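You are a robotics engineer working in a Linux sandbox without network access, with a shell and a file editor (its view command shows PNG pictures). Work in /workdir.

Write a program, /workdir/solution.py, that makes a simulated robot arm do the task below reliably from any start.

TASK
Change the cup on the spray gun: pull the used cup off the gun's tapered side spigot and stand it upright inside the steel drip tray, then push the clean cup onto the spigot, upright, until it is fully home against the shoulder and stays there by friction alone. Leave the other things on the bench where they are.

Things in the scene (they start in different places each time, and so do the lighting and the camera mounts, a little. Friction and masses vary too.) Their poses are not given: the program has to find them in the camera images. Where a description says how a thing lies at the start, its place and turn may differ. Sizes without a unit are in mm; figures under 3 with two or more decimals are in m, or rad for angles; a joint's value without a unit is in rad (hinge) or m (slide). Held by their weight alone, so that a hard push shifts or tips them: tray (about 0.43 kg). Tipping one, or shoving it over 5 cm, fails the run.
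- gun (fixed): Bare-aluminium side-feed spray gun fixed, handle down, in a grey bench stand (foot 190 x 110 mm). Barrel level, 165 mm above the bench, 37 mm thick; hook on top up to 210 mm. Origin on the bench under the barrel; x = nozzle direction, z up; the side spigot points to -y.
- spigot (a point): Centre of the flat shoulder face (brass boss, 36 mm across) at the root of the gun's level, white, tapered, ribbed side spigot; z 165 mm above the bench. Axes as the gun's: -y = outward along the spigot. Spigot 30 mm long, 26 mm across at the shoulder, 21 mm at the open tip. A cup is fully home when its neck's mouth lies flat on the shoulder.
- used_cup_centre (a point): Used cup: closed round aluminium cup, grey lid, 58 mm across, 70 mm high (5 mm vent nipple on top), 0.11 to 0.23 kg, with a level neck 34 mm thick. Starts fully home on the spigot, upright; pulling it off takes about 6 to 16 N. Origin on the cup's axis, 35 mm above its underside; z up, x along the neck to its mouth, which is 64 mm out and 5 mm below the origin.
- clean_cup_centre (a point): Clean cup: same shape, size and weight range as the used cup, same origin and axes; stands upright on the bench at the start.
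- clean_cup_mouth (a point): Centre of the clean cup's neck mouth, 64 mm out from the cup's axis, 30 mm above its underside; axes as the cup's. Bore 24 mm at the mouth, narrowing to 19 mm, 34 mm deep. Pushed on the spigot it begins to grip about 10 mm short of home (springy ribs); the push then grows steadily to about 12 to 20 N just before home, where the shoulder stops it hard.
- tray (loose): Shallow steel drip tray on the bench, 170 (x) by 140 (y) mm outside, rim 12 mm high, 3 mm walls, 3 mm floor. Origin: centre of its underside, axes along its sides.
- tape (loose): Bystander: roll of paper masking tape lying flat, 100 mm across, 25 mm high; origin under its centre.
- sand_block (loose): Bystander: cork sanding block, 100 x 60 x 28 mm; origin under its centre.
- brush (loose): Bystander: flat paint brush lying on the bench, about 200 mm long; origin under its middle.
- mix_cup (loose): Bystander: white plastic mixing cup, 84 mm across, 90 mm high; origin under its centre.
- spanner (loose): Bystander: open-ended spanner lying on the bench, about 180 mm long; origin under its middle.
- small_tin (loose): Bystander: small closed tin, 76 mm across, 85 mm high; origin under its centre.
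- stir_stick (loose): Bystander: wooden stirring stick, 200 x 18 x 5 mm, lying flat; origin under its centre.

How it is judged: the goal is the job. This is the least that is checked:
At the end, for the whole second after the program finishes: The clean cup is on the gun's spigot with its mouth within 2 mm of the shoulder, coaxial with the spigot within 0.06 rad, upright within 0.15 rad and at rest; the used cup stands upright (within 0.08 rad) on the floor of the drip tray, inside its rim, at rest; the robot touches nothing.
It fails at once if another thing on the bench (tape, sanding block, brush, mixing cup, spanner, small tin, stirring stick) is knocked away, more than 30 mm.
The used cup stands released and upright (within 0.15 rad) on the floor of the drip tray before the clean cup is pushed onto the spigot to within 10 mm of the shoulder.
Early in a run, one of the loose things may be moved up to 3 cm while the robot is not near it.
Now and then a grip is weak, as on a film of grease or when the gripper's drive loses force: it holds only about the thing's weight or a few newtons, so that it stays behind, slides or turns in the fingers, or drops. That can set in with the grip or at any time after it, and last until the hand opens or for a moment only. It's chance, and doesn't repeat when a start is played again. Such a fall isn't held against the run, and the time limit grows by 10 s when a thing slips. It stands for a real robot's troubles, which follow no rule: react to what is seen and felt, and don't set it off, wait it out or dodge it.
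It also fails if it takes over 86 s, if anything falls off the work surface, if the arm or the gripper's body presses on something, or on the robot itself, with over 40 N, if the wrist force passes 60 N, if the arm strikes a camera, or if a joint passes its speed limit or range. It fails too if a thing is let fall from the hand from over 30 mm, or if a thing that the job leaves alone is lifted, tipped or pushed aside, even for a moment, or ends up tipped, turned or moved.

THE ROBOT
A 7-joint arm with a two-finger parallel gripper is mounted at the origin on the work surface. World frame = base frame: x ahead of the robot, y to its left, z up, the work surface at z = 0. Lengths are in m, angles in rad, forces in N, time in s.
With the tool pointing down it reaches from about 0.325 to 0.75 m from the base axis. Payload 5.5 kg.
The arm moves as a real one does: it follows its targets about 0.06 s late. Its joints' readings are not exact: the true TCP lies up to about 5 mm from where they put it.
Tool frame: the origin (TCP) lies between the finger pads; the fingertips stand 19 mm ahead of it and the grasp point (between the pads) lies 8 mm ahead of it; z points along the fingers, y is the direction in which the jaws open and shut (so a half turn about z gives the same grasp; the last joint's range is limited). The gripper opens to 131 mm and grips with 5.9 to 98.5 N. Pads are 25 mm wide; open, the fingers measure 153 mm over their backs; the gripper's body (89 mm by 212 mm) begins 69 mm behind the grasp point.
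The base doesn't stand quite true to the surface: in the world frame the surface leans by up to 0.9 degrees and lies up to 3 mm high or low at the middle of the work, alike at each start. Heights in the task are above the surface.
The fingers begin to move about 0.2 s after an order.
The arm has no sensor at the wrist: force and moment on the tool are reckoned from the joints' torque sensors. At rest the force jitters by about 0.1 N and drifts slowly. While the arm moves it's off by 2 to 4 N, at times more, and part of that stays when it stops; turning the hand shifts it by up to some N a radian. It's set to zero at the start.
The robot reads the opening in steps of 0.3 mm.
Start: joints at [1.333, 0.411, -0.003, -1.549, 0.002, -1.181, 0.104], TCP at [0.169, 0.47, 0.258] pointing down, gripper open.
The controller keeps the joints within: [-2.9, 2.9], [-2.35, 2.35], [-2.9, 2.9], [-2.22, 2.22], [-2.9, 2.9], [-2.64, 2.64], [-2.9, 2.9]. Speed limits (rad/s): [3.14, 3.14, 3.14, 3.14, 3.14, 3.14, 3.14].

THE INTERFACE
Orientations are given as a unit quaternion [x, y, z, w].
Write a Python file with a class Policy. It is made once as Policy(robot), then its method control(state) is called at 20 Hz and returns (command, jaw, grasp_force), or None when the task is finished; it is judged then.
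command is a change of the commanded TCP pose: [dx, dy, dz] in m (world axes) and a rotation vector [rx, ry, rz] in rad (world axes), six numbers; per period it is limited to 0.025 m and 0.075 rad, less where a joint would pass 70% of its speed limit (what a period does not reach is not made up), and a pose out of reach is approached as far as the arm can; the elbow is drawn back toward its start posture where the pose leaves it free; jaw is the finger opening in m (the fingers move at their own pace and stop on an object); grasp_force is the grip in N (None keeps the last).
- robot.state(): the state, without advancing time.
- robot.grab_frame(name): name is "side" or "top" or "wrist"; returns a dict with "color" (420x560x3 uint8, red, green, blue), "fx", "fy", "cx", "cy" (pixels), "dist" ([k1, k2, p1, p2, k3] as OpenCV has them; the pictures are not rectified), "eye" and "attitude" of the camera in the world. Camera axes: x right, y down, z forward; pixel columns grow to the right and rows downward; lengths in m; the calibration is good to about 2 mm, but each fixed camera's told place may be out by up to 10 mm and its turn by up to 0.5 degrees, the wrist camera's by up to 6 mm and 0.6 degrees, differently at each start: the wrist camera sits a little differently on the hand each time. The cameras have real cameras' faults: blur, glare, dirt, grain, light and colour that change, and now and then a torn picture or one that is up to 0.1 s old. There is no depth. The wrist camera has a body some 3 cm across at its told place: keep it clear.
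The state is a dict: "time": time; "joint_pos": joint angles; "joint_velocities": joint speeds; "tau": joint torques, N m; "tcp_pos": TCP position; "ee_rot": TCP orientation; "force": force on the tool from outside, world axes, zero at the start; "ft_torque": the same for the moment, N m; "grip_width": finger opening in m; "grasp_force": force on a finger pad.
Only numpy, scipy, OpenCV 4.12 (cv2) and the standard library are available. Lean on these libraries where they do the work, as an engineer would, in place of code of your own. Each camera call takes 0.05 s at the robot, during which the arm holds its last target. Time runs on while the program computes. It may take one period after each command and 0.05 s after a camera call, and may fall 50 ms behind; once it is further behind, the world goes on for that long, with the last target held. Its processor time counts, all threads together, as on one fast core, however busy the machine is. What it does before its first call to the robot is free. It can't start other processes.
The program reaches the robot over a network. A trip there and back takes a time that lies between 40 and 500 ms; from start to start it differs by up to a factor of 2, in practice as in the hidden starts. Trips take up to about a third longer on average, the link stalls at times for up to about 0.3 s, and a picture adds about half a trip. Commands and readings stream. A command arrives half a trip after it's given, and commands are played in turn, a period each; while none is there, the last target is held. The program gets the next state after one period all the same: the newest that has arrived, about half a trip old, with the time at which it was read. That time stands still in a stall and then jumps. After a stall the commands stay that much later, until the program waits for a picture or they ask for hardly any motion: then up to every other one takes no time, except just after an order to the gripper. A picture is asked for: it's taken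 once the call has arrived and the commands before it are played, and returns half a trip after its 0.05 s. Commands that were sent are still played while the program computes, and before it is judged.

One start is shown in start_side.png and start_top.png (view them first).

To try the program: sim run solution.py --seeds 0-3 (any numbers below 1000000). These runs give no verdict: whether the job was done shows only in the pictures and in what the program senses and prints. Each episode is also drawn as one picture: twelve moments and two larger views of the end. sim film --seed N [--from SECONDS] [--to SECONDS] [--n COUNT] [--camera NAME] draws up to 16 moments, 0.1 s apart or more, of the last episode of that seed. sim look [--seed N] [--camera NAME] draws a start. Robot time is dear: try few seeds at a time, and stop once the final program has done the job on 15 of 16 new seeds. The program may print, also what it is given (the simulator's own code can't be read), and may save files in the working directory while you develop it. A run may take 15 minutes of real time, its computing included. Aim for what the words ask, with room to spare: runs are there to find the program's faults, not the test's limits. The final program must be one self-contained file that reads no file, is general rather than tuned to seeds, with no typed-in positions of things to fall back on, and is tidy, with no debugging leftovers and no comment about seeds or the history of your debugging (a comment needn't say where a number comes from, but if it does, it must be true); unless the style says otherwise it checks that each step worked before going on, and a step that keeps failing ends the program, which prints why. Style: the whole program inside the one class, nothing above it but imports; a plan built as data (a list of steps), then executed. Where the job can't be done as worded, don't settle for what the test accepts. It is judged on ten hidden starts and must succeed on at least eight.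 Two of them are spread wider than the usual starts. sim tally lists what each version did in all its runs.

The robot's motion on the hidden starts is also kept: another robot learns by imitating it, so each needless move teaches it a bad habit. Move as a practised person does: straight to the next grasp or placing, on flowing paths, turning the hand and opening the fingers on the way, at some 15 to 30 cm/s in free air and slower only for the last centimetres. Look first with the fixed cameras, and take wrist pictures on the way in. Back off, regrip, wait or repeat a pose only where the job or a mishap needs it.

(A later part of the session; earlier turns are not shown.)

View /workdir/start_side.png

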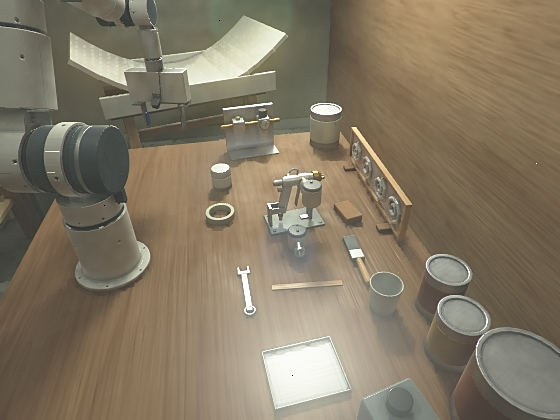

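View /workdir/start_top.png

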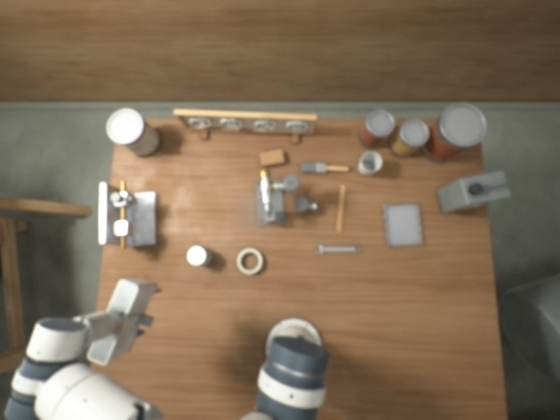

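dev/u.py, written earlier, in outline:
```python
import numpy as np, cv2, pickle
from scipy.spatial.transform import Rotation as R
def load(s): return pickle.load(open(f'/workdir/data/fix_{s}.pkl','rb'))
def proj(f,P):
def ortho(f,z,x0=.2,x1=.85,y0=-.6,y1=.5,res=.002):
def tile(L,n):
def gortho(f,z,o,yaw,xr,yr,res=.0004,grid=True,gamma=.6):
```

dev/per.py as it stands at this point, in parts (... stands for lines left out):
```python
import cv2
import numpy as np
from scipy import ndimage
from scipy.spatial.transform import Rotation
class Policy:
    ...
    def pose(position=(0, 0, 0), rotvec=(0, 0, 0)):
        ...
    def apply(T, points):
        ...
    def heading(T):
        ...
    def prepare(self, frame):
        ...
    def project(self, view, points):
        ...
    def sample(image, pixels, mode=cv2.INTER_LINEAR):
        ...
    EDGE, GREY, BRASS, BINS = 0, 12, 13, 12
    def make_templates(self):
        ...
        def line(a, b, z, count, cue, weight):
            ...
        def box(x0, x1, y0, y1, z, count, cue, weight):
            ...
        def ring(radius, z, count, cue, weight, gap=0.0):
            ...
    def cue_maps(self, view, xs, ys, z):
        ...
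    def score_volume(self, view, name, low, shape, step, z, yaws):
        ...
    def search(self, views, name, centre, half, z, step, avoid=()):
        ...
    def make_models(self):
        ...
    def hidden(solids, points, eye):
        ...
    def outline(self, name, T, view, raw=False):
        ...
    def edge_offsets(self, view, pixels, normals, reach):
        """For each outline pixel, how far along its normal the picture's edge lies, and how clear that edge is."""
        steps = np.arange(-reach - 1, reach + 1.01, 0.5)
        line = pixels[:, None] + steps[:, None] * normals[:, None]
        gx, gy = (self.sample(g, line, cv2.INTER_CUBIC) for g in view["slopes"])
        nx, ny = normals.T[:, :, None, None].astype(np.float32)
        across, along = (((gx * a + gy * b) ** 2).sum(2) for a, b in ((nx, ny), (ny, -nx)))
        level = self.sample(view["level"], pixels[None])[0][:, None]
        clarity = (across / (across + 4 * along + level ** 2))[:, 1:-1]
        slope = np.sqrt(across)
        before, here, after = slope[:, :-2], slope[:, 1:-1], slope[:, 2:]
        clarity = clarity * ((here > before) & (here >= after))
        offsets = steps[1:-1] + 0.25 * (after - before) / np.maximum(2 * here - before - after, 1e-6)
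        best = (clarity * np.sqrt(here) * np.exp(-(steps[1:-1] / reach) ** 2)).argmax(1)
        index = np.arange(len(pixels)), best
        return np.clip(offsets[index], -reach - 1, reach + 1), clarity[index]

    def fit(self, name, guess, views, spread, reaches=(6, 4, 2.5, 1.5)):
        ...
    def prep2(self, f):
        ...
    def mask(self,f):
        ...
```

```bash
cd /workdir; cat > solution.py <<'E'
import itertools

import cv2
import numpy as np
from scipy import ndimage
from scipy.spatial.transform import Rotation


class Policy:
    """Changes the cup on a spray gun.

    Poses are 4x4 matrices. A cup's frame lies on its axis at the height of its neck, x along the neck, z up.
    The gun is described by its seat: the frame of a cup that is fully home on the spigot.
    A step is a generator that yields once a period and returns None, or the name of what went wrong.
    """

    PERIOD = 0.05
    TRIES = 4
    FAST, NEAR, TURN_RATE = 0.29, 0.12, 1.3
    OPEN, GRIP_FORCE, HELD_WIDTH = 0.085, 70.0, (0.054, 0.062)
    NECK_HEIGHT, SPIGOT_HEIGHT, SPIGOT_LENGTH, TRAY_FLOOR = 0.030, 0.165, 0.030, 0.003
    DEEP, HIGH = 0.014, 0.039       # TCP above the neck's axis: fingertips beside the neck, or clear above it
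    STAND_OFF = 0.043               # from home to where the mouth is well clear of the spigot's tip
    HOME_FORCE = 26.0
    BENCH_LEAN = (0.0, 0.0, 0.0)    # rotation vector of the bench in the base frame
    REACH_CENTRE, REACH_HALF = (0.5, 0.0), (0.28, 0.56)
    EDGE, BINS, GREY, BRASS = 0, 12, 12, 13

    def __init__(self, robot):
        self.robot = robot
        self.templates = self.make_templates()
        self.models = self.make_models()
        self.state = self.target = self.sent = None
        self.jaw = 0.131
        self.told_mount = self.mount = None
        self.seat = self.tray = self.held = self.grasp = None
        self.cups, self.candidates, self.pots, self.fixed_views, self.close_views = {}, [], [], [], []
        self.steps = self.execute(self.make_plan())

    # ---------------------------------------------------------------- the plan

    def make_plan(self):
        """Each step is (action, arguments, {mishap: steps to take before the action is tried again})."""
        def pick(cup):
            return [(self.approach_cup, (cup,), {}),
                    (self.grip_on_bench, (cup,), {"no grip": [(self.let_go, (), {}), (self.approach_cup, (cup,), {})]})]

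        regrip = [(self.let_go, (), {}), (self.regrip_on_spigot, (), {})]
        return [
            (self.survey, (), {}),
            (self.approach_gun, (), {}),
            (self.grip_used_cup, (), {"no grip": [(self.let_go, (), {}), (self.approach_gun, (), {})]}),
            (self.pull_off, (), {"cup slid in the fingers": regrip}),
            (self.stand_in_tray, (), {}),
            *pick("clean"),
            (self.start_on_spigot, (), {}),
            (self.push_home, (), {"cup is not home": regrip}),
            (self.withdraw, (), {}),
        ]

    def execute(self, plan):
        for action, arguments, remedies in plan:
            for attempt in range(1, self.TRIES + 1):
                mishap = yield from action(*arguments)
                if mishap is None:
                    break
                print(f"{action.__name__}: {mishap} (try {attempt} of {self.TRIES})")
                if attempt == self.TRIES or not (yield from self.execute(remedies.get(mishap, []))):
                    print(f"Stopped at {action.__name__}: {mishap}.")
                    return False
        return True

    def control(self, state):
        self.state = state
        if self.target is None:
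            self.target = self.coordinates(self.hand())
            self.sent = self.hand()
        if next(self.steps, "finished") == "finished":
            return None
        before, self.sent = self.sent, self.hand_pose(self.target)
        turn = Rotation.from_matrix(self.sent[:3, :3] @ before[:3, :3].T).as_rotvec()
        return np.r_[self.sent[:3, 3] - before[:3, 3], turn], self.jaw, self.GRIP_FORCE

    # ---------------------------------------------------------------- steps

    def survey(self):
        """Find everything with the fixed cameras, and the wrist camera's true mount from the finger pads."""
        views = self.fixed_views = [self.picture("top"), self.picture("side")]
        self.seat, gun_score = self.search(views, "gun", self.SPIGOT_HEIGHT)[0]
        taken = [(self.apply(self.seat, (0.096, y, 0)), 0.07) for y in (-0.02, 0.025, 0.07)]
        self.tray, tray_score = self.search(views, "tray", 0, avoid=taken)[0]
        taken.append((self.tray[:3, 3], 0.085))
        self.candidates = self.rank_cups(views, taken)
        self.cups["clean"] = self.candidates.pop(0)
        taken.append((self.cups["clean"][:3, 3], 0.06))
        self.pots = [pot for pot, _ in self.search(views, "pot", 0, avoid=taken, count=2)]
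        if min(gun_score, tray_score) < 0.5:
            return "gun or tray not seen"
        if not self.calibrate_mount():
            return "finger pads not seen"
        yield

    def approach_gun(self):
        self.jaw = self.OPEN
        above = self.coordinates(self.seat @ self.grip_pose(0.09))
        yield from self.glide(self.route(above, above[2]))
        view = yield from self.wrist_picture()
        seat, _ = self.search([view], "gun", self.SPIGOT_HEIGHT, near=self.seat, turn=0.3)[0]
        seat, match = self.fit("gun", seat, [view], (0.01, 0.01, 0.004, 0, 0, 0.1))
        if match < 0.3:
            return "gun not seen from the wrist"
        self.seat, self.close_views = seat, [view]

    def grip_used_cup(self):
        yield from self.glide([(self.coordinates(self.seat @ self.grip_pose(self.DEEP)), 0.18)])
        view = yield from self.close_and_look()
        seat, match = self.fit("gun", self.seat, self.close_views + [view], (0.005, 0.005, 0.004, 0, 0, 0.05), 3)
        if match > 0.3:
            self.seat = seat
        if not (yield from self.fingers_closed()):
            return "no grip"
        self.held = np.linalg.inv(self.hand()) @ self.seat

    def pull_off(self):
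        home = self.seat @ np.linalg.inv(self.held)
        loose, clear = (self.coordinates(self.pose(-out * self.seat[:3, 0]) @ home) for out in (0.016, self.STAND_OFF))
        if not (yield from self.glide([(loose, 0.04), (clear, self.NEAR)], self.holding)):
            return "cup slid in the fingers"

    def regrip_on_spigot(self):
        view = yield from self.wrist_picture()
        cup = self.cup_on_spigot(view)[0]
        turn = self.heading(self.hand()) - self.heading(cup)
        height = self.DEEP if np.cos(turn) > 0.88 else self.HIGH
        yield from self.glide([(self.coordinates(cup @ self.grip_pose(height, turn)), self.NEAR)])
        self.jaw = 0.0
        if not (yield from self.fingers_closed()):
            yield from self.let_go()
            return "no grip"
        self.held = np.linalg.inv(self.hand()) @ cup

    def stand_in_tray(self):
        above = self.coordinates(self.pose((0, 0, 0.075)) @ self.place_in_tray())
        if not (yield from self.glide(self.route(above, above[2]), self.holding)):
            return "cup dropped"
        view = yield from self.wrist_picture()
        self.check_held(view)
        tray, score = self.search([view], "tray", 0, near=self.tray, turn=0.4)[0]
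        if score > 0.3:
            self.tray = tray
        return (yield from self.set_down("used", self.place_in_tray(self.target[3])))

    def set_down(self, name, goal):
        """Lower the held cup until it is felt to stand, and release it."""
        load = self.state["force"][2]
        down = self.coordinates(goal)
        step = np.eye(6)[2] / 1000
        if not (yield from self.glide([(down + 12 * step, 0.18), (down - step, 0.05)], self.holding)):
            return "cup dropped"
        yield from self.hold(2)
        for _ in range(40):
            if self.state["force"][2] - load > 5:
                break
            self.target = self.target - 0.5 * step
            yield
        self.cups[name] = self.hand() @ self.held
        yield from self.let_go()

    def approach_cup(self, name):
        """Go above a cup that stands on the bench and measure its pose."""
        self.jaw = self.OPEN
        cup = self.cups.pop(name)
        above = self.coordinates(self.choose_grasp(cup, slack=0.012) @ self.pose((0, 0, -0.09)))
        while self.clearance(self.hand_pose(above)) < 0.02:
            above[2] += 0.01
        self.cups[name] = cup
        yield from self.glide(self.route(above, 0.125))
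        view = yield from self.wrist_picture()
        found, score = self.search([view], "cup", self.bench_height(cup) + self.NECK_HEIGHT, near=cup)[0]
        found, match = self.fit("cup", found, [view], (0.01, 0.01, 0.001, 0, 0, 0.2))
        if score < 0.5 or match < 0.4:
            return "cup not seen from the wrist"
        self.cups[name], self.close_views = found, [view]

    def grip_on_bench(self, name):
        cup = self.cups.pop(name)
        grasp = self.choose_grasp(cup)
        self.cups[name] = cup
        yield from self.glide(self.descent(grasp))
        view = yield from self.close_and_look()
        refined, match = self.fit("cup", cup, self.close_views + [view], (0.005, 0.005, 0.001, 0, 0, 0.05), 3)
        if match > 0.35:
            self.cups[name] = refined
        if not (yield from self.fingers_closed()):
            return "no grip"
        self.held = np.linalg.inv(self.hand()) @ self.cups.pop(name)
        self.held[1, 3] = 0

    def start_on_spigot(self):
        """Carry the clean cup in front of the spigot, line it up there and slide it over the tip."""
        line_up, front = (self.coordinates(self.hand_for(self.seat, (-out, 0, 0))) for out in (0.06, self.STAND_OFF))
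        if not (yield from self.glide(self.route(line_up, 0.09) + [(front, self.NEAR)], self.holding)):
            return "cup dropped"
        view = yield from self.wrist_picture()
        self.check_held(view)
        seat, match = self.fit("bare gun", self.seat, [view], (0.001, 0.001, 0, 0, 0, 0.002), 3)
        if match > 0.25:
            self.seat = seat
        self.free_force = self.state["force"]
        for _ in range(60):
            mouth = self.mouth()
            if mouth[0] > -0.024:
                return None
            if self.push_force() > 9:
                break
            steer = -0.2 * mouth[1:] * (mouth[0] < -self.SPIGOT_LENGTH)
            yield from self.nudge((0.0013, *steer))
        return "neck missed the spigot"

    def push_home(self):
        """Push until the shoulder stops the cup, release it and measure the gap that is left."""
        for _ in range(45):
            force = self.push_force()
            if force > self.HOME_FORCE or not self.holding():
                break
            lead = self.mouth(self.hand_pose(self.target))[0]
            yield from self.nudge((np.clip(0.003 + force / 3000 - lead, 0, 0.0016 if lead < 0.003 else 0.0006), 0, 0))
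        firm = self.push_force() > self.HOME_FORCE - 4
        yield from self.let_go()
        for _ in range(2):
            cup, gap, match = self.cup_on_spigot((yield from self.wrist_picture(settle=0)))
            if match > 0.3:
                break
        if not firm or gap > 0.0015:
            return "cup is not home"

    def let_go(self):
        """Take the strain off the arm and open the fingers."""
        self.jaw, self.held = self.OPEN, None
        for self.target in np.linspace(self.target, self.coordinates(self.hand()), 4)[1:]:
            yield
        for _ in range(30):
            if self.state["grip_width"] > self.OPEN - 0.012:
                return None
            yield
        return "fingers did not open"

    def withdraw(self):
        yield from self.glide([(self.target + 0.075 * np.eye(6)[2], 0.2)])

    # ---------------------------------------------------------------- touch

    def hand(self):
        return self.pose(self.state["tcp_pos"], Rotation.from_quat(self.state["ee_rot"]).as_rotvec())

    def holding(self):
        return self.HELD_WIDTH[0] < self.state["grip_width"] < self.HELD_WIDTH[1]

    def fingers_closed(self):
        for _ in range(30):
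            yield
            if self.state["grasp_force"] > 0.7 * self.GRIP_FORCE or self.state["grip_width"] < 0.0585:
                break
        yield
        return self.holding()

    def push_force(self):
        return (self.free_force - self.state["force"]) @ self.seat[:3, 0]

    def mouth(self, hand=None):
        """Where the held cup's mouth is, from the shoulder, in the seat's axes."""
        hand = self.hand() if hand is None else hand
        return self.apply(np.linalg.inv(self.seat) @ hand @ self.held, (0.064, 0, 0)) - (0.064, 0, 0)

    # ---------------------------------------------------------------- motion

    @staticmethod
    def hold(periods):
        yield from itertools.repeat(None, periods)

    def nudge(self, shift):
        self.target = self.target + np.r_[self.seat[:3, :3] @ shift, 0, 0, 0]
        yield

    def glide(self, legs, check=lambda: True):
        """Move through (coordinates, speed) legs with rounded corners and soft ends; stop if the check fails."""
        points, times = [self.target], [0.0]
        for point, speed in legs:
            change = point - points[-1]
            times.append(times[-1] + max(np.linalg.norm(change[:3]) / speed, np.linalg.norm(change[3:]) / self.TURN_RATE))
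            points.append(point)
        half = 4 if times[-1] > 0.8 else 3
        ticks = self.PERIOD * np.arange(1 - half, times[-1] / self.PERIOD + half + 1)
        path = np.column_stack([np.interp(ticks, times, column) for column in np.transpose(points)])
        window = np.hanning(2 * half + 3)
        for self.target in ndimage.convolve1d(path, window / window.sum(), axis=0, mode="nearest"):
            yield
            if not check():
                return False
        return True

    def sweep_is_clear(self, start, end, margin):
        return all(self.clearance(self.hand_pose(point)) > margin for point in np.linspace(start, end, 16))

    def route(self, goal, lowest):
        """The lowest way to the goal that keeps the hand and its load away from everything."""
        margin = min(0.025, *(self.clearance(self.hand_pose(end)) - 0.002 for end in (self.target, goal)))
        for height in np.arange(lowest, 0.32, 0.025):
            start, end = self.target.copy(), goal.copy()
            start[2], end[2] = max(start[2], height), max(end[2], height)
            if self.sweep_is_clear(start, end, margin):
                break
        return [(start, 0.22), (end, self.FAST), (goal, 0.22)]

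    def descent(self, grasp):
        """Come into line above a grasp before the fingertips pass the lid, then go straight in."""
        entry = self.coordinates(grasp @ self.pose((0, 0, -0.06)))
        return self.route(entry, entry[2]) + [(self.coordinates(grasp), 0.16)]

    def clearance(self, hand, held=None):
        """Least distance from the hand, the space above it and its load to the gun, the cups and the pots."""
        gun = [(96, y, 0, 21) for y in range(-65, 95, 15)] + [(x, 0, 0, 13) for x in (44, 55, 66)]
        gun += [(96, y, 33, 12) for y in (15, 30, 45)] + [(120, 37, 0, 12)]
        gun += [(96, y, z, 28) for y in (-30, 10, 50, 95) for z in (-45, -90, -135)]
        groups = [(self.seat, gun)] + [(pot, [(0, 0, 45, 52)]) for pot in self.pots]
        groups += [(cup, [(0, 0, 12, 36), (50, 0, 0, 22)]) for cup in self.cups.values()]
        centres = np.vstack([self.apply(frame, np.array(balls)[:, :3] / 1000) for frame, balls in groups])
        radii = np.concatenate([np.array(balls)[:, 3] for _, balls in groups])
        parts = [(hand, (-45, -106, -400), (45, 106, -61)),     # body
                 (hand, (-85, -25, -400), (0, 25, -70)),        # bracket on its back
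                 (hand, (0, -42, -400), (101, 0, -143)),        # camera
                 (hand, (-13, -58, -400), (13, 58, 19))]        # fingers
        held = self.held if held is None else held
        if held is not None:
            parts += [(hand @ held, (-27, -27, -30), (27, 27, 400)), (hand @ held, (0, -17, -17), (64, 17, 400))]
        gaps = []
        for frame, low, high in parts:
            local = 1000 * (centres - frame[:3, 3]) @ frame[:3, :3]
            gaps.append(np.linalg.norm(local - np.clip(local, low, high), axis=1) - radii)
        return np.min(gaps) / 1000

    def awkwardness(self, hand, margin):
        """Cost of a hand pose for coming near things and near the end of the last joint's range."""
        point = self.coordinates(hand)
        twist = abs(point[3] - self.neutral_yaw(point))
        return 300 * max(margin - self.clearance(hand), 0) + 100 * max(twist - 2.72, 0)

    def choose_grasp(self, cup, slack=0.0):
        """The grasp nearest to 'deep, camera over the neck' that has room both at the cup and at the gun."""
        options = []
        for turn, pitch in itertools.product(np.arange(-20, 21) / 10, (0, -0.25, 0.25)):
            for height in (self.DEEP, self.HIGH) if abs(turn) <= 0.4 else (self.HIGH,):
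                options.append((abs(turn) + 6 * abs(pitch) + 0.5 * (height == self.HIGH), height, turn, pitch))
        best, least = None, np.inf
        for cost, *option in sorted(options):
            if cost > least:
                break
            grip = self.grip_pose(*option)
            cost += self.awkwardness(cup @ grip, 0.012 + slack) + self.awkwardness(self.seat @ grip, -1)
            cost += (0.05 if slack else 0.6) * abs(self.coordinates(cup @ grip)[3] - self.target[3])
            if cost < least:
                best, least = cup @ grip, cost
        return best

    def place_in_tray(self, yaw=None):
        """Hand pose that stands the held cup near the tray's middle, turned toward the next grasp unless told."""
        if yaw is None:
            held, self.held, clean = self.held, None, self.cups.pop("clean")
            following = self.coordinates(self.choose_grasp(clean, slack=0.012))[3]
            self.held, self.cups["clean"] = held, clean
            free_turn = np.linalg.norm(self.tray[:3, 3] - self.target[:3]) / self.FAST * self.TURN_RATE
            yaw = self.target[3] + np.clip(following - self.target[3], -free_turn, free_turn)
        height = self.bench_height(self.tray) + self.TRAY_FLOOR + self.NECK_HEIGHT
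        options = [(abs(turn) + 10 * np.hypot(x, y), turn, x, y) for turn in np.arange(-12, 13) / 4
                   for x in (0, -0.025, 0.025) for y in (0, -0.015, 0.015)]
        best, least = None, np.inf
        for cost, turn, x, y in sorted(options):
            if cost > least:
                break
            cup = self.upright((*self.apply(self.tray, (x, y, 0))[:2], height), yaw + turn - self.heading(self.held))
            hand = self.hand_for(cup)
            cost += self.awkwardness(hand, 0.025)
            if cost < least:
                best, least = hand, cost
        return best

    # ---------------------------------------------------------------- geometry

    @staticmethod
    def pose(position=(0, 0, 0), rotvec=(0, 0, 0)):
        matrix = np.eye(4)
        matrix[:3, :3] = cv2.Rodrigues(np.array(rotvec, float))[0]
        matrix[:3, 3] = position
        return matrix

    @staticmethod
    def apply(pose, points):
        return np.asarray(points) @ pose[:3, :3].T + pose[:3, 3]

    @staticmethod
    def heading(pose):
        return np.arctan2(pose[1, 0], pose[0, 0])

    @staticmethod
    def neutral_yaw(position):
        """The hand's yaw at which the last joint is in the middle of its range."""
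        return np.arctan2(position[1], position[0]) + 0.11

    def upright(self, position, yaw):
        return self.pose(position, self.BENCH_LEAN) @ self.pose(rotvec=(0, 0, yaw))

    def bench_height(self, pose):
        rise = np.cross(self.BENCH_LEAN, pose[:3, 3] - self.seat[:3, 3])[2]
        return self.seat[2, 3] - self.SPIGOT_HEIGHT + rise

    def grip_pose(self, height, turn=0.0, pitch=0.0):
        """The hand in a cup's frame."""
        return self.pose((0, 0, height), (0, 0, turn)) @ self.pose(rotvec=(0, pitch, 0)) @ np.diag([1, -1, -1, 1])

    def hand_for(self, cup, shift=(0, 0, 0)):
        return cup @ self.pose(shift) @ np.linalg.inv(self.held)

    def hand_pose(self, point):
        """From hand coordinates (x, y, z, yaw, lean about x, lean about y) to a pose."""
        return self.pose(point[:3], (*point[4:], 0)) @ self.grip_pose(0, point[3])

    def coordinates(self, hand):
        """From a pose to hand coordinates, with the yaw that the last joint can reach."""
        axis = np.array([hand[1, 2], -hand[0, 2], 0])
        lean = axis / np.sinc(np.arctan2(np.linalg.norm(axis), -hand[2, 2]) / np.pi)
        neutral = self.neutral_yaw(hand[:3, 3])
        yaw = (self.heading(self.pose(rotvec=-lean) @ hand) - neutral + np.pi) % (2 * np.pi) - np.pi + neutral
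        return np.r_[hand[:3, 3], yaw, lean[:2]]

    # ---------------------------------------------------------------- pictures

    def picture(self, camera):
        """A frame with its pose and with channels in which colour counts for more than highlights and shadows."""
        view = dict(self.robot.grab_frame(camera))
        view["pose"] = self.pose(view["eye"], Rotation.from_quat(view["attitude"]).as_rotvec())
        mix = np.array([[0, 0.6, 0], [1, 0, -1], [-0.5, 1, -0.5]])
        view["channels"] = cv2.transform(np.log(view["color"].astype(np.float32) + 16), mix)
        smooth = cv2.GaussianBlur(view["channels"], (0, 0), 0.6) * np.float32([0.5, 1, 1])
        view["slopes"] = [cv2.Sobel(smooth, cv2.CV_32F, *order, scale=1 / 8) for order in ((1, 0), (0, 1))]
        view["clear"] = np.pad(np.ones(np.subtract(smooth.shape[:2], 6), np.uint8), 3)
        if camera == "wrist":
            bench = view["channels"][:260:6, 80:-80:6]
        else:
            grid = np.stack(np.meshgrid(np.linspace(0.3, 0.7, 20), np.linspace(-0.4, 0.4, 30), [0]), -1)[:, :, 0]
            bench = self.sample(view["channels"], self.project(view, grid))
        view["wood"] = np.median(bench.reshape(-1, 3), axis=0)[1:]
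        return view

    def calibrate_mount(self):
        view = self.picture("wrist")
        self.told_mount = view["pose"] = np.linalg.inv(self.hand()) @ view["pose"]
        fits = [self.fit("pads", self.pose((x, y, 0)), [view], (0.004, 0.004, 0.004, 0, 0, 0))
                for x in (-0.005, 0.001) for y in (-0.003, 0.003)]
        error, match = max(fits, key=lambda fit: fit[1])
        error, _ = self.fit("hand", error, [view], (0.002, 0.002, 0.002, 0.005, 0.005, 0.005), 4)
        self.mount = np.linalg.inv(error) @ self.told_mount
        return match > 0.4

    def wrist_picture(self, settle=3):
        """A picture from the resting hand, with the hand masked out. The target is squared with where it rests."""
        yield from self.hold(settle)
        view = self.picture("wrist")
        self.state = self.robot.state()
        hand = view["hand"] = view["pose"] @ np.linalg.inv(self.told_mount)
        view["pose"] = hand @ self.mount
        half = 500 * self.state["grip_width"]
        shapes = [[(x, side * (half + y), z) for x in (-13, 13) for y, z in ((-1, 18), (10, 18), (-1, -60), (22, -60))]
                  for side in (-1, 1)] + [[(x, y, -81) for x in (30, -80) for y in (-200, 200)]]
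        for shape in shapes:
            corners = self.project(view, self.apply(hand, np.array(shape) / 1000))
            cv2.fillConvexPoly(view["clear"], cv2.convexHull(corners.round().astype(np.int32)), 0)
        if settle:
            self.target = self.target + 0.7 * (self.coordinates(hand) - self.target)
            self.sent = self.hand_pose(self.target)
        return view

    def close_and_look(self):
        """Order the fingers shut and take a picture in the moment before they move."""
        yield
        self.jaw = 0.0
        yield
        return (yield from self.wrist_picture(settle=0))

    def rank_cups(self, views, avoid):
        """Places where a cup may stand, the likeliest first; the sharper side view checks the whole outline."""
        ranked = []
        for cup, score in self.search(views, "cup", self.NECK_HEIGHT, avoid=avoid, count=4):
            ranked.append((score + self.fit("cup", cup, views[1:], (0.01, 0.01, 0, 0, 0, 0.1), 4)[1], cup))
        return [cup for _, cup in sorted(ranked, key=lambda entry: -entry[0])]

    def check_held(self, view):
        """Measure how the cup sits in the fingers."""
        cup, match = self.fit("cup", view["hand"] @ self.held, [view], (0.002, 0.002, 0, 0, 0, 0.05), 4)
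        if match > 0.3:
            self.held = np.linalg.inv(view["hand"]) @ cup

    def cup_on_spigot(self, view):
        """The pose of the cup on the spigot, its gap to the shoulder, and how well it was seen."""
        seat, _ = self.fit("gun body", self.seat, [view], (0.002, 0.002, 0, 0, 0, 0.002), 4)
        fits = [self.fit("cup", seat @ self.pose((-out, 0, 0)), [view], (0.004, 0.0005, 0, 0, 0, 0.005), 4)
                for out in (0, 0.005, 0.01, 0.015, 0.02)]
        cup, match = max(fits, key=lambda fit: fit[1])
        return cup, (seat[:3, 3] - cup[:3, 3]) @ seat[:3, 0], match

    def project(self, view, points):
        local = (points - view["pose"][:3, 3]) @ view["pose"][:3, :3]
        depth = np.maximum(local[..., 2], 1e-3)
        x, y = local[..., 0] / depth, local[..., 1] / depth
        k1, k2, p1, p2, k3 = view["dist"]
        r2 = np.minimum(x * x + y * y, 2.0)
        radial = 1 + r2 * (k1 + r2 * (k2 + r2 * k3))
        u = x * radial + 2 * p1 * x * y + p2 * (r2 + 2 * x * x)
        v = y * radial + 2 * p2 * x * y + p1 * (r2 + 2 * y * y)
        return np.stack([view["fx"] * u + view["cx"], view["fy"] * v + view["cy"]], -1)

    @staticmethod
    def sample(image, pixels, mode=cv2.INTER_LINEAR):
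        return cv2.remap(image, pixels.astype(np.float32), None, mode, borderMode=cv2.BORDER_REPLICATE)

    # ---------------------------------------------------------------- coarse search

    def make_templates(self):
        """What each thing looks like, as rows of (x, y, z, direction, cue, weight). Sizes are written in mm."""
        def line(a, b, z, count, cue, weight):
            direction = np.arctan2(b[1] - a[1], b[0] - a[0])
            return [(*xy, z, direction, cue, weight / count) for xy in np.linspace(a, b, 2 * count + 1)[1::2]]

        def box(x0, x1, y0, y1, z, count, cue, weight):
            corners = [(x0, y0), (x1, y0), (x1, y1), (x0, y1)]
            return [row for i in range(4) for row in line(corners[i - 1], corners[i], z, count, cue, weight / 4)]

        def ring(radius, z, count, cue, weight, gap=0.0):
            angles = np.linspace(gap, 2 * np.pi - gap, 2 * count + 1)[1::2]
            return [(radius * np.cos(a), radius * np.sin(a), z, a + np.pi / 2, cue, weight / count) for a in angles]

        edge, grey, brass = self.EDGE, self.GREY, self.BRASS
        lid = ring(29, 36, 20, edge, 1.5) + ring(17, 36, 8, grey, 1.0)
        cup = (lid + ring(42, 36, 12, grey, -1.0, gap=0.9) + box(42, 58, -6, 6, 0, 2, grey, 0.5)
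               + line((80, -15), (80, 15), 0, 3, grey, -0.15) + line((64, -14), (64, 14), 0, 3, edge, 0.15))
        gun = (lid + line((35, 0), (60, 0), 0, 3, grey, 0.3) + line((96, -30), (96, 85), 0, 6, grey, 0.6)
               + box(88, 104, -57, -43, 0, 1, brass, 0.7) + box(41, 151, -70, 120, -159, 7, edge, 2.0)
               + box(53, 139, -58, 108, -159, 4, grey, 1.0) + box(25, 167, -86, 136, -159, 4, grey, -1.5))
        for side in (-1, 1):
            cup += line((36, 16 * side), (64, 16 * side), 0, 4, edge, 0.25)
            cup += line((45, 29 * side), (70, 29 * side), 0, 3, grey, -0.15)
            gun += line((96 + 18 * side, -55), (96 + 18 * side, 65), 0, 6, edge, 0.4)
        tray = (box(-85, 85, -70, 70, 10, 8, edge, 2.0) + box(-72, 72, -57, 57, 10, 4, grey, 1.0)
                + box(-35, 35, -30, 30, 10, 2, grey, 0.5) + box(-100, 100, -85, 85, 10, 4, grey, -1.2))
        pot = ring(40, 87, 24, edge, 1.5) + ring(28, 87, 10, grey, 1.0) + ring(58, 87, 12, grey, -0.7)
        templates = {"cup": np.array(cup), "gun": np.array(gun), "tray": np.array(tray), "pot": np.array(pot)}
        for rows in templates.values():
            rows[:, :3] /= 1000
            rows[:, 5] /= rows[:, 5].clip(0).sum()
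        return templates

    def cue_maps(self, view, xs, ys, z):
        """Maps of edges by direction, of greyness and of brass, for a picture laid on the level plane at height z."""
        pixels = self.project(view, np.stack(np.meshgrid(xs, ys, [z], indexing="ij"), -1)[:, :, 0])
        flat = cv2.GaussianBlur(self.sample(view["channels"], pixels), (0, 0), 0.6)
        clear = self.sample(view["clear"], pixels, cv2.INTER_NEAREST)
        gx, gy = (cv2.Sobel(flat, cv2.CV_32F, *order, scale=1 / 8) for order in ((0, 1), (1, 0)))
        xx, yy, xy = (product @ np.ones(3, np.float32) for product in (gx * gx, gy * gy, gx * gy))
        power = xx + yy + 1e-9
        cos2, sin2 = (yy - xx) / power, -2 * xy / power
        strength = clear * power / (power + 0.025 ** 2)
        maps = [strength * np.maximum(cos2 * np.cos(angle) + sin2 * np.sin(angle), 0) ** 2
                for angle in np.linspace(0, 2 * np.pi, self.BINS, endpoint=False, dtype=np.float32)]
        warmth, yellow = view["wood"]
        maps.append(clear * np.clip((0.85 - flat[..., 1] / warmth) / 0.4, 0, 1))
        maps.append(clear * np.clip((flat[..., 2] - yellow - 0.03) / 0.08, 0, 1) * (flat[..., 1] > 0.7 * warmth))
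        return maps

    def score_volume(self, view, rows, low, shape, step, z, yaws):
        """How well a template agrees with one picture, for every yaw and grid cell."""
        pad = int(np.hypot(rows[:, 0], rows[:, 1]).max() / step) + 2
        xs, ys = (low[i] + step * np.arange(-pad, shape[i] + pad) for i in (0, 1))
        maps = {height: self.cue_maps(view, xs, ys, z + height) for height in set(rows[:, 2])}
        volume = np.zeros((len(yaws), *shape), np.float32)
        for score, yaw in zip(volume, yaws):
            turned = (rows[:, 0] + 1j * rows[:, 1]) * np.exp(1j * yaw) / step
            bins = np.round((rows[:, 3] + yaw) / np.pi * self.BINS) % self.BINS
            cues = np.where(rows[:, 4] == self.EDGE, bins, rows[:, 4])
            cells = np.round([turned.real + pad, turned.imag + pad, cues]).T.astype(int).tolist()
            for (i, j, cue), height, weight in zip(cells, rows[:, 2], rows[:, 5]):
                cv2.scaleAdd(maps[height][cue][i:i + shape[0], j:j + shape[1]], weight, score, score)
        return volume

    def search(self, views, name, z, near=None, turn=np.pi, avoid=(), count=1):
        """The best (pose, score) pairs for a thing, anywhere in reach or else near a given pose."""
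        if near is None:
            centre, half, step = self.REACH_CENTRE, np.array(self.REACH_HALF), 0.004
            span, pitch = {"cup": (360, 15), "gun": (360, 7.5), "tray": (180, 7.5), "pot": (1, 1)}[name]
            yaws = np.radians(np.arange(0, span, pitch))
        else:
            centre, half, step = near[:2, 3], np.full(2, 0.06), 0.0025
            yaws = self.heading(near) + np.arange(-turn, turn, 0.12 if name == "cup" else 0.04)
        low, shape = centre - half, tuple((2 * half / step).astype(int) + 1)
        volumes = [self.score_volume(view, self.templates[name], low, shape, step, z, yaws) for view in views]
        slack = 3 * (len(views) - 1)    # cells by which each camera may disagree with the joint estimate
        kernel = np.ones((2 * slack + 1,) * 2, np.uint8)
        joint = sum(np.array([cv2.dilate(score, kernel) for score in volume]) for volume in volumes) / len(views)
        cells = low + step * np.moveaxis(np.indices(shape), 0, -1)
        best, avoid, found = joint.max(axis=0), list(avoid), []
        for _ in range(count):
            for place, radius in avoid:
                best[np.linalg.norm(cells - place[:2], axis=-1) < radius] = -1
            i, j = np.unravel_index(best.argmax(), shape)
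            k = joint[:, i, j].argmax()
            around = np.s_[max(i - slack, 0):i + slack + 1, max(j - slack, 0):j + slack + 1]
            xy = np.mean([cells[around].reshape(-1, 2)[volume[k][around].argmax()] for volume in volumes], axis=0)
            found.append((self.upright((*xy, z), yaws[k]), best[i, j]))
            avoid = [(xy, 0.06)]
        return found

    # ---------------------------------------------------------------- fine fit

    @staticmethod
    def make_models():
        """Shapes in mm: round parts (end, other end, their radii, which of them show as edges) and straight edges."""
        cup = [((0, 0, 29.5), (0, 0, 37.1), 29, 28.7, (1, 1)),          # lid
               ((0, 0, -26.6), (0, 0, 29.5), 28.5, 28.5, (1, 0)),       # body
               ((28, 0, 0), (52, 0, 0), 15, 15, (0, 0)),                # neck
               ((52, 0, 0), (64, 0, 0), 17, 17, (0, 1))]                # collar
        gun = [((64, 0, 0), (71, 0, 0), 18, 18, (1, 0)),                # boss
               ((75, 0, 0), (83, 0, 0), 13.5, 13.5, (0, 0)),
               ((95.7, -25, 0), (95.7, 10, 0), 18.5, 18.5, (0, 0)),     # barrel
               ((95.7, 18, 0), (95.7, 58, 0), 17, 17, (0, 0)),
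               ((95.7, -37.3, 0), (95.7, -52.6, 0), 19.7, 19.7, (1, 1)),    # air cap
               ((95.7, 68, 0), (95.7, 92.6, 0), 9.3, 9.3, (0, 1)),      # knobs
               ((118, 37.2, 0), (127.5, 37.2, 0), 8.6, 8.6, (0, 1))]
        spigot = [((34, 0, 0), (64, 0, 0), 10.9, 12.1, (1, 1))]
        pads = [edge for side in (-1, 1) for edge in (((-8, 65.5 * side, 15.8), (8, 65.5 * side, 15.8)),
                                                      ((-11.3, 65.5 * side, 13), (-11.3, 65.5 * side, -7)),
                                                      ((11.3, 69.3 * side, 13), (11.3, 69.3 * side, -19)))]
        body = [((28.7, -50, -81.4), (28.7, 20, -81.4))]
        return {"cup": (cup, []), "gun": (gun + cup, []), "gun body": (gun, []), "bare gun": (gun + spigot, []),
                "pads": ([], pads), "hand": ([], pads + body)}

    @staticmethod
    def hidden(solids, points, eye):
        """Which points have one of the round parts between them and the eye."""
        rays = (eye - points) / np.linalg.norm(eye - points, axis=1, keepdims=True)
        steps = np.geomspace(1.5, 130, 22)
        covered = np.zeros(len(points), bool)
        for a, b, radius_a, radius_b, _ in solids:
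            axis, start = np.subtract(b, a), points - a
            length = np.linalg.norm(axis)
            along = ((start @ axis)[:, None] + (rays @ axis)[:, None] * steps) / length
            square = (start ** 2).sum(1)[:, None] + 2 * (start * rays).sum(1)[:, None] * steps + steps ** 2
            radius = radius_a + (radius_b - radius_a) * along / length - 0.1
            covered |= ((along > 0) & (along < length) & (square - along ** 2 < radius ** 2)).any(1)
        return covered

    def outline(self, name, pose, view):
        """The visible outline of a model, as points and tangents in its own frame."""
        solids, edges = self.models[name]
        eye = 1000 * self.apply(np.linalg.inv(pose), view["pose"][:3, 3])
        lines, points, tangents = [np.array(edge, float) for edge in edges], [], []
        for a, b, radius_a, radius_b, ends in solids:
            axis = np.subtract(b, a) / np.linalg.norm(np.subtract(b, a))
            front = eye - a - axis * ((eye - a) @ axis)
            distance = np.linalg.norm(front)
            basis = np.array([front, np.cross(axis, front)]) / distance
            grazing = radius_a / distance
            if grazing < 0.7:
                for side in (-1, 1):
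                    out = np.array([grazing, side * np.sqrt(1 - grazing ** 2)]) @ basis
                    lines.append((a + radius_a * out, b + radius_b * out))
            for centre, radius, outward, shown in zip((a, b), (radius_a, radius_b), (-axis, axis), ends):
                if shown:
                    angles = np.linspace(0, 2 * np.pi, int(3 * radius), endpoint=False)
                    angles = angles[(np.cos(angles) > grazing) != ((eye - centre) @ outward > 0)]
                    points.append(centre + radius * np.column_stack([np.cos(angles), np.sin(angles)]) @ basis)
                    tangents.append(np.column_stack([-np.sin(angles), np.cos(angles)]) @ basis)
        for a, b in lines:
            length = np.linalg.norm(b - a)
            count = int(min(max(length / 2, 3), 20))
            points.append(np.linspace(a, b, 2 * count + 1)[1::2])
            tangents.append(np.tile((b - a) / length, (count, 1)))
        points, tangents = np.vstack(points), np.vstack(tangents)
        pixels = self.project(view, self.apply(pose, points / 1000))
        seen = ~self.hidden(solids, points, eye) & (self.sample(view["clear"], pixels[None], cv2.INTER_NEAREST)[0] > 0)
        return points[seen] / 1000, tangents[seen]

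    def edge_offsets(self, view, pixels, normals, reach):
        """For each outline pixel, how far along its normal the picture's edge lies, and how clear that edge is."""
        steps = np.arange(-round(2 * reach) - 2, round(2 * reach) + 3) / 2
        line = pixels[:, None] + steps[:, None] * normals[:, None]
        gx, gy = (self.sample(slope, line, cv2.INTER_CUBIC) for slope in view["slopes"])
        nx, ny = normals.T[:, :, None, None].astype(np.float32)
        across, along = (((gx * a + gy * b) ** 2).sum(2) for a, b in ((nx, ny), (ny, -nx)))
        slope = np.sqrt(across)
        before, here, after = slope[:, :-2], slope[:, 1:-1], slope[:, 2:]
        clarity = (across / (across + 4 * along + 0.025 ** 2))[:, 1:-1] * (here > before) * (here >= after)
        offsets = steps[1:-1] + 0.25 * np.clip((after - before) / np.maximum(2 * here - before - after, 1e-6), -1, 1)
        best = np.arange(len(pixels)), (clarity * np.sqrt(here) * np.exp(-(steps[1:-1] / reach) ** 2)).argmax(1)
        return offsets[best], clarity[best]

    def edge_equations(self, name, pose, view, reach):
        """One row per outline point: its shift in pixels per unit of each freedom, the edge's offset, its clarity."""
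        points, tangents = self.outline(name, pose, view)
        if len(points) < 20:
            return np.zeros((1, 8))
        moves = [tangents, *(np.broadcast_to(axis, points.shape) for axis in np.eye(3)),
                 *np.cross(np.eye(3)[:, None], points)]
        pixels = self.project(view, self.apply(pose, points))
        flows = (self.project(view, self.apply(pose, points + 1e-5 * np.array(moves))) - pixels) / 1e-5
        normals = flows[0][:, ::-1] * (1, -1) / (np.linalg.norm(flows[0], axis=1, keepdims=True) + 1e-9)
        return np.column_stack([(flows[1:] * normals).sum(2).T, *self.edge_offsets(view, pixels, normals, reach)])

    def fit(self, name, guess, views, spread, reach=6):
        """Move a model from a guess until its outline lies on the pictures' edges; return its pose and match (0 to 1).

        The spread says how far it is likely to shift along and turn about its own axes; the reach is in pixels.
        """
        spread, change = np.array(spread, float), np.zeros(6)
        for width in np.geomspace(reach, 1.5, 4):
            pose = guess @ self.pose(change[:3], change[3:])
            rows = np.vstack([self.edge_equations(name, pose, view, width) for view in views])
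            jacobian, clarity = rows[:, :6], rows[:, 7]
            wanted, scaled = rows[:, 6] + jacobian @ change, jacobian * spread
            for tolerance in np.geomspace(width, width / 3, 6):
                weight = clarity / (1 + ((wanted - jacobian @ change) / tolerance) ** 2) ** 1.5
                change = spread * np.linalg.solve(scaled.T * weight @ scaled + np.eye(6), scaled.T @ (weight * wanted))
        match = np.mean(clarity * np.exp(-(wanted - jacobian @ change) ** 2))
        return guess @ self.pose(change[:3], change[3:]), match
E
cat > dev/wrap.py <<'E'

import pickle as _pk, time as _tm
_Base = Policy
class _Rob:
    def __init__(s, r, rec): s.r=r; s.rec=rec
    def state(s): return s.r.state()
    def grab_frame(s, n):
        f=dict(s.r.grab_frame(n)); f['cam']=n; f['state']=s.r.state(); f['id']=len(s.rec['frames']); f['step']=s.rec['step']; s.rec['frames'].append(f); return f
class Policy(_Base):
    def __init__(s, robot):
        s.rec={'frames':[],'log':[],'fits':[],'step':''}
        super().__init__(_Rob(robot,s.rec))
    def execute(s, plan):
        def w(a):
            def g(*x):
                s.rec['step']=a.__name__; s.rec.setdefault('steps',[]).append((a.__name__,round(s.state['time'],1))); return (yield from a(*x))
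            g.__name__=a.__name__; return g
        return (yield from super().execute([(w(a),b,c) for a,b,c in plan]))
    def fit(s,name,guess,views,*a,**k):
        T,m=super().fit(name,guess,views,*a,**k); s.rec['fits'].append((s.rec['step'],name,[(v['id'],v['pose']) for v in views],guess,T,m)); return T,m
    def search(s,views,name,*a,**k):
        r=super().search(views,name,*a,**k); s.rec.setdefault('search',[]).append((s.rec['step'],name,[v['id'] for v in views],r)); return r
    def control(s, st):
        try: c=super().control(st)
        except Exception:
            import traceback; print(traceback.format_exc()); c=None
        s.rec['log'].append((s.rec['step'],st,s.target.copy(),s.jaw,s.seat,s.held))
        if c is None or st['time']>84 or np.linalg.norm(st['force'])>48:
            s.rec.update(mount=s.mount,told=s.told_mount,tray=s.tray,cups=s.cups,pots=s.pots)
            if not hasattr(s,'fn'): s.fn='data/r_%d.pkl'%_tm.time_ns(); print('FILE',s.fn,' '.join(f'{a}@{b}' for a,b in s.rec['steps']))
            _pk.dump(s.rec,open(s.fn,'wb'))
        return c
E
cat > dev/go.sh <<'E'
cd /workdir; cat solution.py dev/wrap.py $2 > dev/logged.py; sim run dev/logged.py --seeds $1 > /tmp/o.txt; python3 - <<'P'
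import re,os
t=open('/tmp/o.txt').read()
for b in re.split(r'(?m)^(?=seed \d+:)',t):
    m=re.match(r'seed (\d+):.*?FILE (\S+)',b,re.S)
    if m: os.rename(m[2],f'data/run_{m[1]}.pkl')
print(re.sub(r'FILE \S+|  peaks \(.*?\):|  printed:\n','',t))
P
E
cat > dev/t3.py <<'E'
from u import *
import sys,time; sys.path.insert(0,'..')
from solution import Policy
class Rb:
    def grab_frame(s,n): return s.d[n]
for s in range(20):
    r=Rb(); r.d=load(s); P=Policy(r); P.state=r.d['state']; L=[]
    f=P.fit; S=P.search
    def fit(n,*a):
        x=f(n,*a); L.append((n,round(float(x[1]),2))); return x
    def se(v,n,*a,**k):
        x=S(v,n,*a,**k)
        if n in('cup','pot'): print(n,[(*c[:2,3].round(2).tolist(),round(float(q),2)) for c,q in x],end=' ')
        return x
    P.fit=fit; P.search=se
    t=time.time(); list(P.survey()); print('\n ',s,P.cups['clean'][:2,3].round(2),[b for a,b in L],round(time.time()-t,2))
E
cd dev; python3 t3.py
```

```text
cup [(0.73, -0.09, 0.61), (0.6, 0.05, 0.6), (0.74, -0.03, 0.49), (0.35, -0.2, 0.49)] pot [(0.75, -0.37, 0.83), (0.41, 0.37, 0.69)] 
  0 [0.6  0.05] [0.17, 0.48, 0.32, 0.16, 0.84, 0.84, 0.52, 0.49, 0.85] 0.32
cup [(0.45, -0.29, 0.78), (0.34, 0.39, 0.6), (0.75, -0.04, 0.57), (0.33, -0.19, 0.48)] pot [(0.72, -0.34, 0.77), (0.34, 0.36, 0.72)] 
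  1 [ 0.45 -0.29] [0.46, 0.4, 0.21, 0.19, 0.94, 0.48, 0.94, 0.46, 0.93] 0.28
cup [(0.42, -0.21, 0.81), (0.36, 0.36, 0.57), (0.74, -0.05, 0.56), (0.73, 0.01, 0.51)] pot [(0.36, 0.34, 0.84), (0.74, -0.3, 0.83)] 
  2 [ 0.42 -0.21] [0.57, 0.36, 0.19, 0.27, 0.9, 0.9, 0.53, 0.52, 0.95] 0.28
cup [(0.54, 0.09, 0.7), (0.76, -0.11, 0.58), (0.4, 0.41, 0.49), (0.34, -0.22, 0.46)] pot [(0.4, 0.39, 0.78), (0.76, -0.3, 0.76)] 
  3 [0.54 0.09] [0.53, 0.2, 0.41, 0.23, 0.94, 0.94, 0.94, 0.94, 0.94] 0.31
cup [(0.65, -0.19, 0.7), (0.37, 0.34, 0.56), (0.74, -0.08, 0.54), (0.75, -0.01, 0.45)] pot [(0.37, 0.32, 0.87), (0.71, -0.3, 0.75)] 
  4 [ 0.65 -0.19] [0.38, 0.36, 0.21, 0.23, 0.58, 0.57, 0.93, 0.57, 0.94] 0.3
cup [(0.49, 0.02, 0.78), (0.41, 0.38, 0.53), (0.48, -0.03, 0.47), (0.72, -0.02, 0.47)] pot [(0.41, 0.36, 0.77), (0.73, -0.25, 0.7)] 
  5 [0.49 0.02] [0.5, 0.38, 0.24, 0.25, 0.93, 0.68, 0.93, 0.93, 0.93] 0.27
cup [(0.56, -0.01, 0.62), (0.4, 0.38, 0.55), (0.6, 0.04, 0.49), (0.41, -0.22, 0.47)] pot [(0.77, -0.15, 0.8), (0.4, 0.35, 0.76)] 
  6 [ 0.56 -0.01] [0.4, 0.36, 0.19, 0.15, 0.84, 0.84, 0.36, 0.84, 0.86] 0.25
cup [(0.62, -0.1, 0.71), (0.7, -0.08, 0.59), (0.67, -0.24, 0.48), (0.69, -0.01, 0.46)] pot [(0.69, -0.27, 0.84), (0.34, 0.39, 0.81)] 
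  7 [ 0.62 -0.1 ] [0.46, 0.23, 0.22, 0.19, 0.89, 0.72, 0.9, 0.42, 0.89] 0.27
cup [(0.53, -0.38, 0.79), (0.71, -0.06, 0.58), (0.34, 0.4, 0.51), (0.32, -0.24, 0.48)] pot [(0.72, -0.31, 0.83), (0.34, 0.37, 0.82)] 
  8 [ 0.53 -0.38] [0.54, 0.16, 0.33, 0.18, 0.91, 0.76, 0.92, 0.39, 0.92] 0.27
cup [(0.48, -0.24, 0.78), (0.76, -0.1, 0.58), (0.38, 0.43, 0.5), (0.73, -0.3, 0.46)] pot [(0.73, -0.29, 0.83), (0.38, 0.41, 0.73)] 
  9 [ 0.48 -0.24] [0.31, 0.22, 0.32, 0.14, 0.94, 0.94, 0.49, 0.94, 0.95] 0.28
cup [(0.61, -0.09, 0.81), (0.74, -0.09, 0.6), (0.37, -0.1, 0.49), (0.69, -0.27, 0.48)] pot [(0.36, 0.36, 0.85), (0.7, -0.3, 0.84)] 
  10 [ 0.61 -0.09] [0.55, 0.17, 0.24, 0.19, 0.93, 0.44, 0.93, 0.45, 0.93] 0.27
cup [(0.57, -0.11, 0.74), (0.65, 0.03, 0.47), (0.34, -0.2, 0.46), (0.32, -0.14, 0.46)] pot [(0.75, -0.24, 0.75), (0.34, 0.34, 0.71)] 
  11 [ 0.57 -0.11] [0.54, 0.2, 0.21, 0.19, 0.9, 0.9, 0.52, 0.57, 0.94] 0.29
cup [(0.55, 0.05, 0.69), (0.75, -0.1, 0.58), (0.4, 0.4, 0.58), (0.39, -0.19, 0.46)] pot [(0.72, -0.3, 0.77), (0.39, 0.37, 0.76)] 
  12 [0.55 0.05] [0.49, 0.24, 0.31, 0.2, 0.7, 0.52, 0.95, 0.95, 0.96] 0.29
cup [(0.49, -0.15, 0.6), (0.36, 0.4, 0.6), (0.72, -0.03, 0.51), (0.68, -0.26, 0.46)] pot [(0.69, -0.28, 0.83), (0.36, 0.38, 0.81)] 
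  13 [ 0.49 -0.15] [0.47, 0.37, 0.17, 0.22, 0.73, 0.73, 0.29, 0.91, 0.9] 0.29
cup [(0.56, -0.15, 0.8), (0.33, 0.43, 0.61), (0.74, -0.07, 0.59), (0.53, -0.19, 0.47)] pot [(0.7, -0.27, 0.82), (0.33, 0.4, 0.76)] 
  14 [ 0.56 -0.15] [0.53, 0.4, 0.2, 0.2, 0.91, 0.91, 0.49, 0.51, 0.91] 0.31
cup [(0.47, -0.11, 0.74), (0.73, -0.09, 0.62), (0.3, 0.46, 0.59), (0.74, -0.03, 0.45)] pot [(0.7, -0.31, 0.79), (0.3, 0.43, 0.74)] 
  15 [ 0.47 -0.11] [0.38, 0.21, 0.38, 0.27, 0.94, 0.33, 0.46, 0.26, 0.88] 0.31
cup [(0.57, -0.25, 0.77), (0.75, -0.11, 0.58), (0.34, 0.42, 0.55), (0.54, -0.3, 0.47)] pot [(0.73, -0.29, 0.8), (0.34, 0.39, 0.76)] 
  16 [ 0.57 -0.25] [0.52, 0.23, 0.4, 0.21, 0.88, 0.88, 0.88, 0.57, 0.86] 0.32
cup [(0.74, -0.06, 0.6), (0.34, 0.37, 0.55), (0.54, 0.03, 0.49), (0.37, -0.2, 0.46)] pot [(0.74, -0.26, 0.82), (0.34, 0.33, 0.53)] 
  17 [0.34 0.37] [0.25, 0.41, 0.35, 0.29, 0.62, 0.73, 0.91, 0.91, 0.95] 0.3
cup [(0.6, 0.07, 0.79), (0.73, -0.02, 0.49), (0.34, 0.42, 0.48), (0.71, -0.08, 0.47)] pot [(0.73, -0.27, 0.8), (0.34, 0.39, 0.77)] 
  18 [0.6  0.07] [0.53, 0.23, 0.38, 0.17, 0.9, 0.9, 0.59, 0.47, 0.9] 0.3
cup [(0.63, -0.09, 0.71), (0.31, 0.43, 0.51), (0.78, -0.11, 0.5), (0.74, -0.27, 0.46)] pot [(0.75, -0.28, 0.84), (0.31, 0.41, 0.83)] 
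  19 [ 0.63 -0.09] [0.56, 0.39, 0.2, 0.24, 0.91, 0.72, 0.91, 0.42, 0.91] 0.31
```

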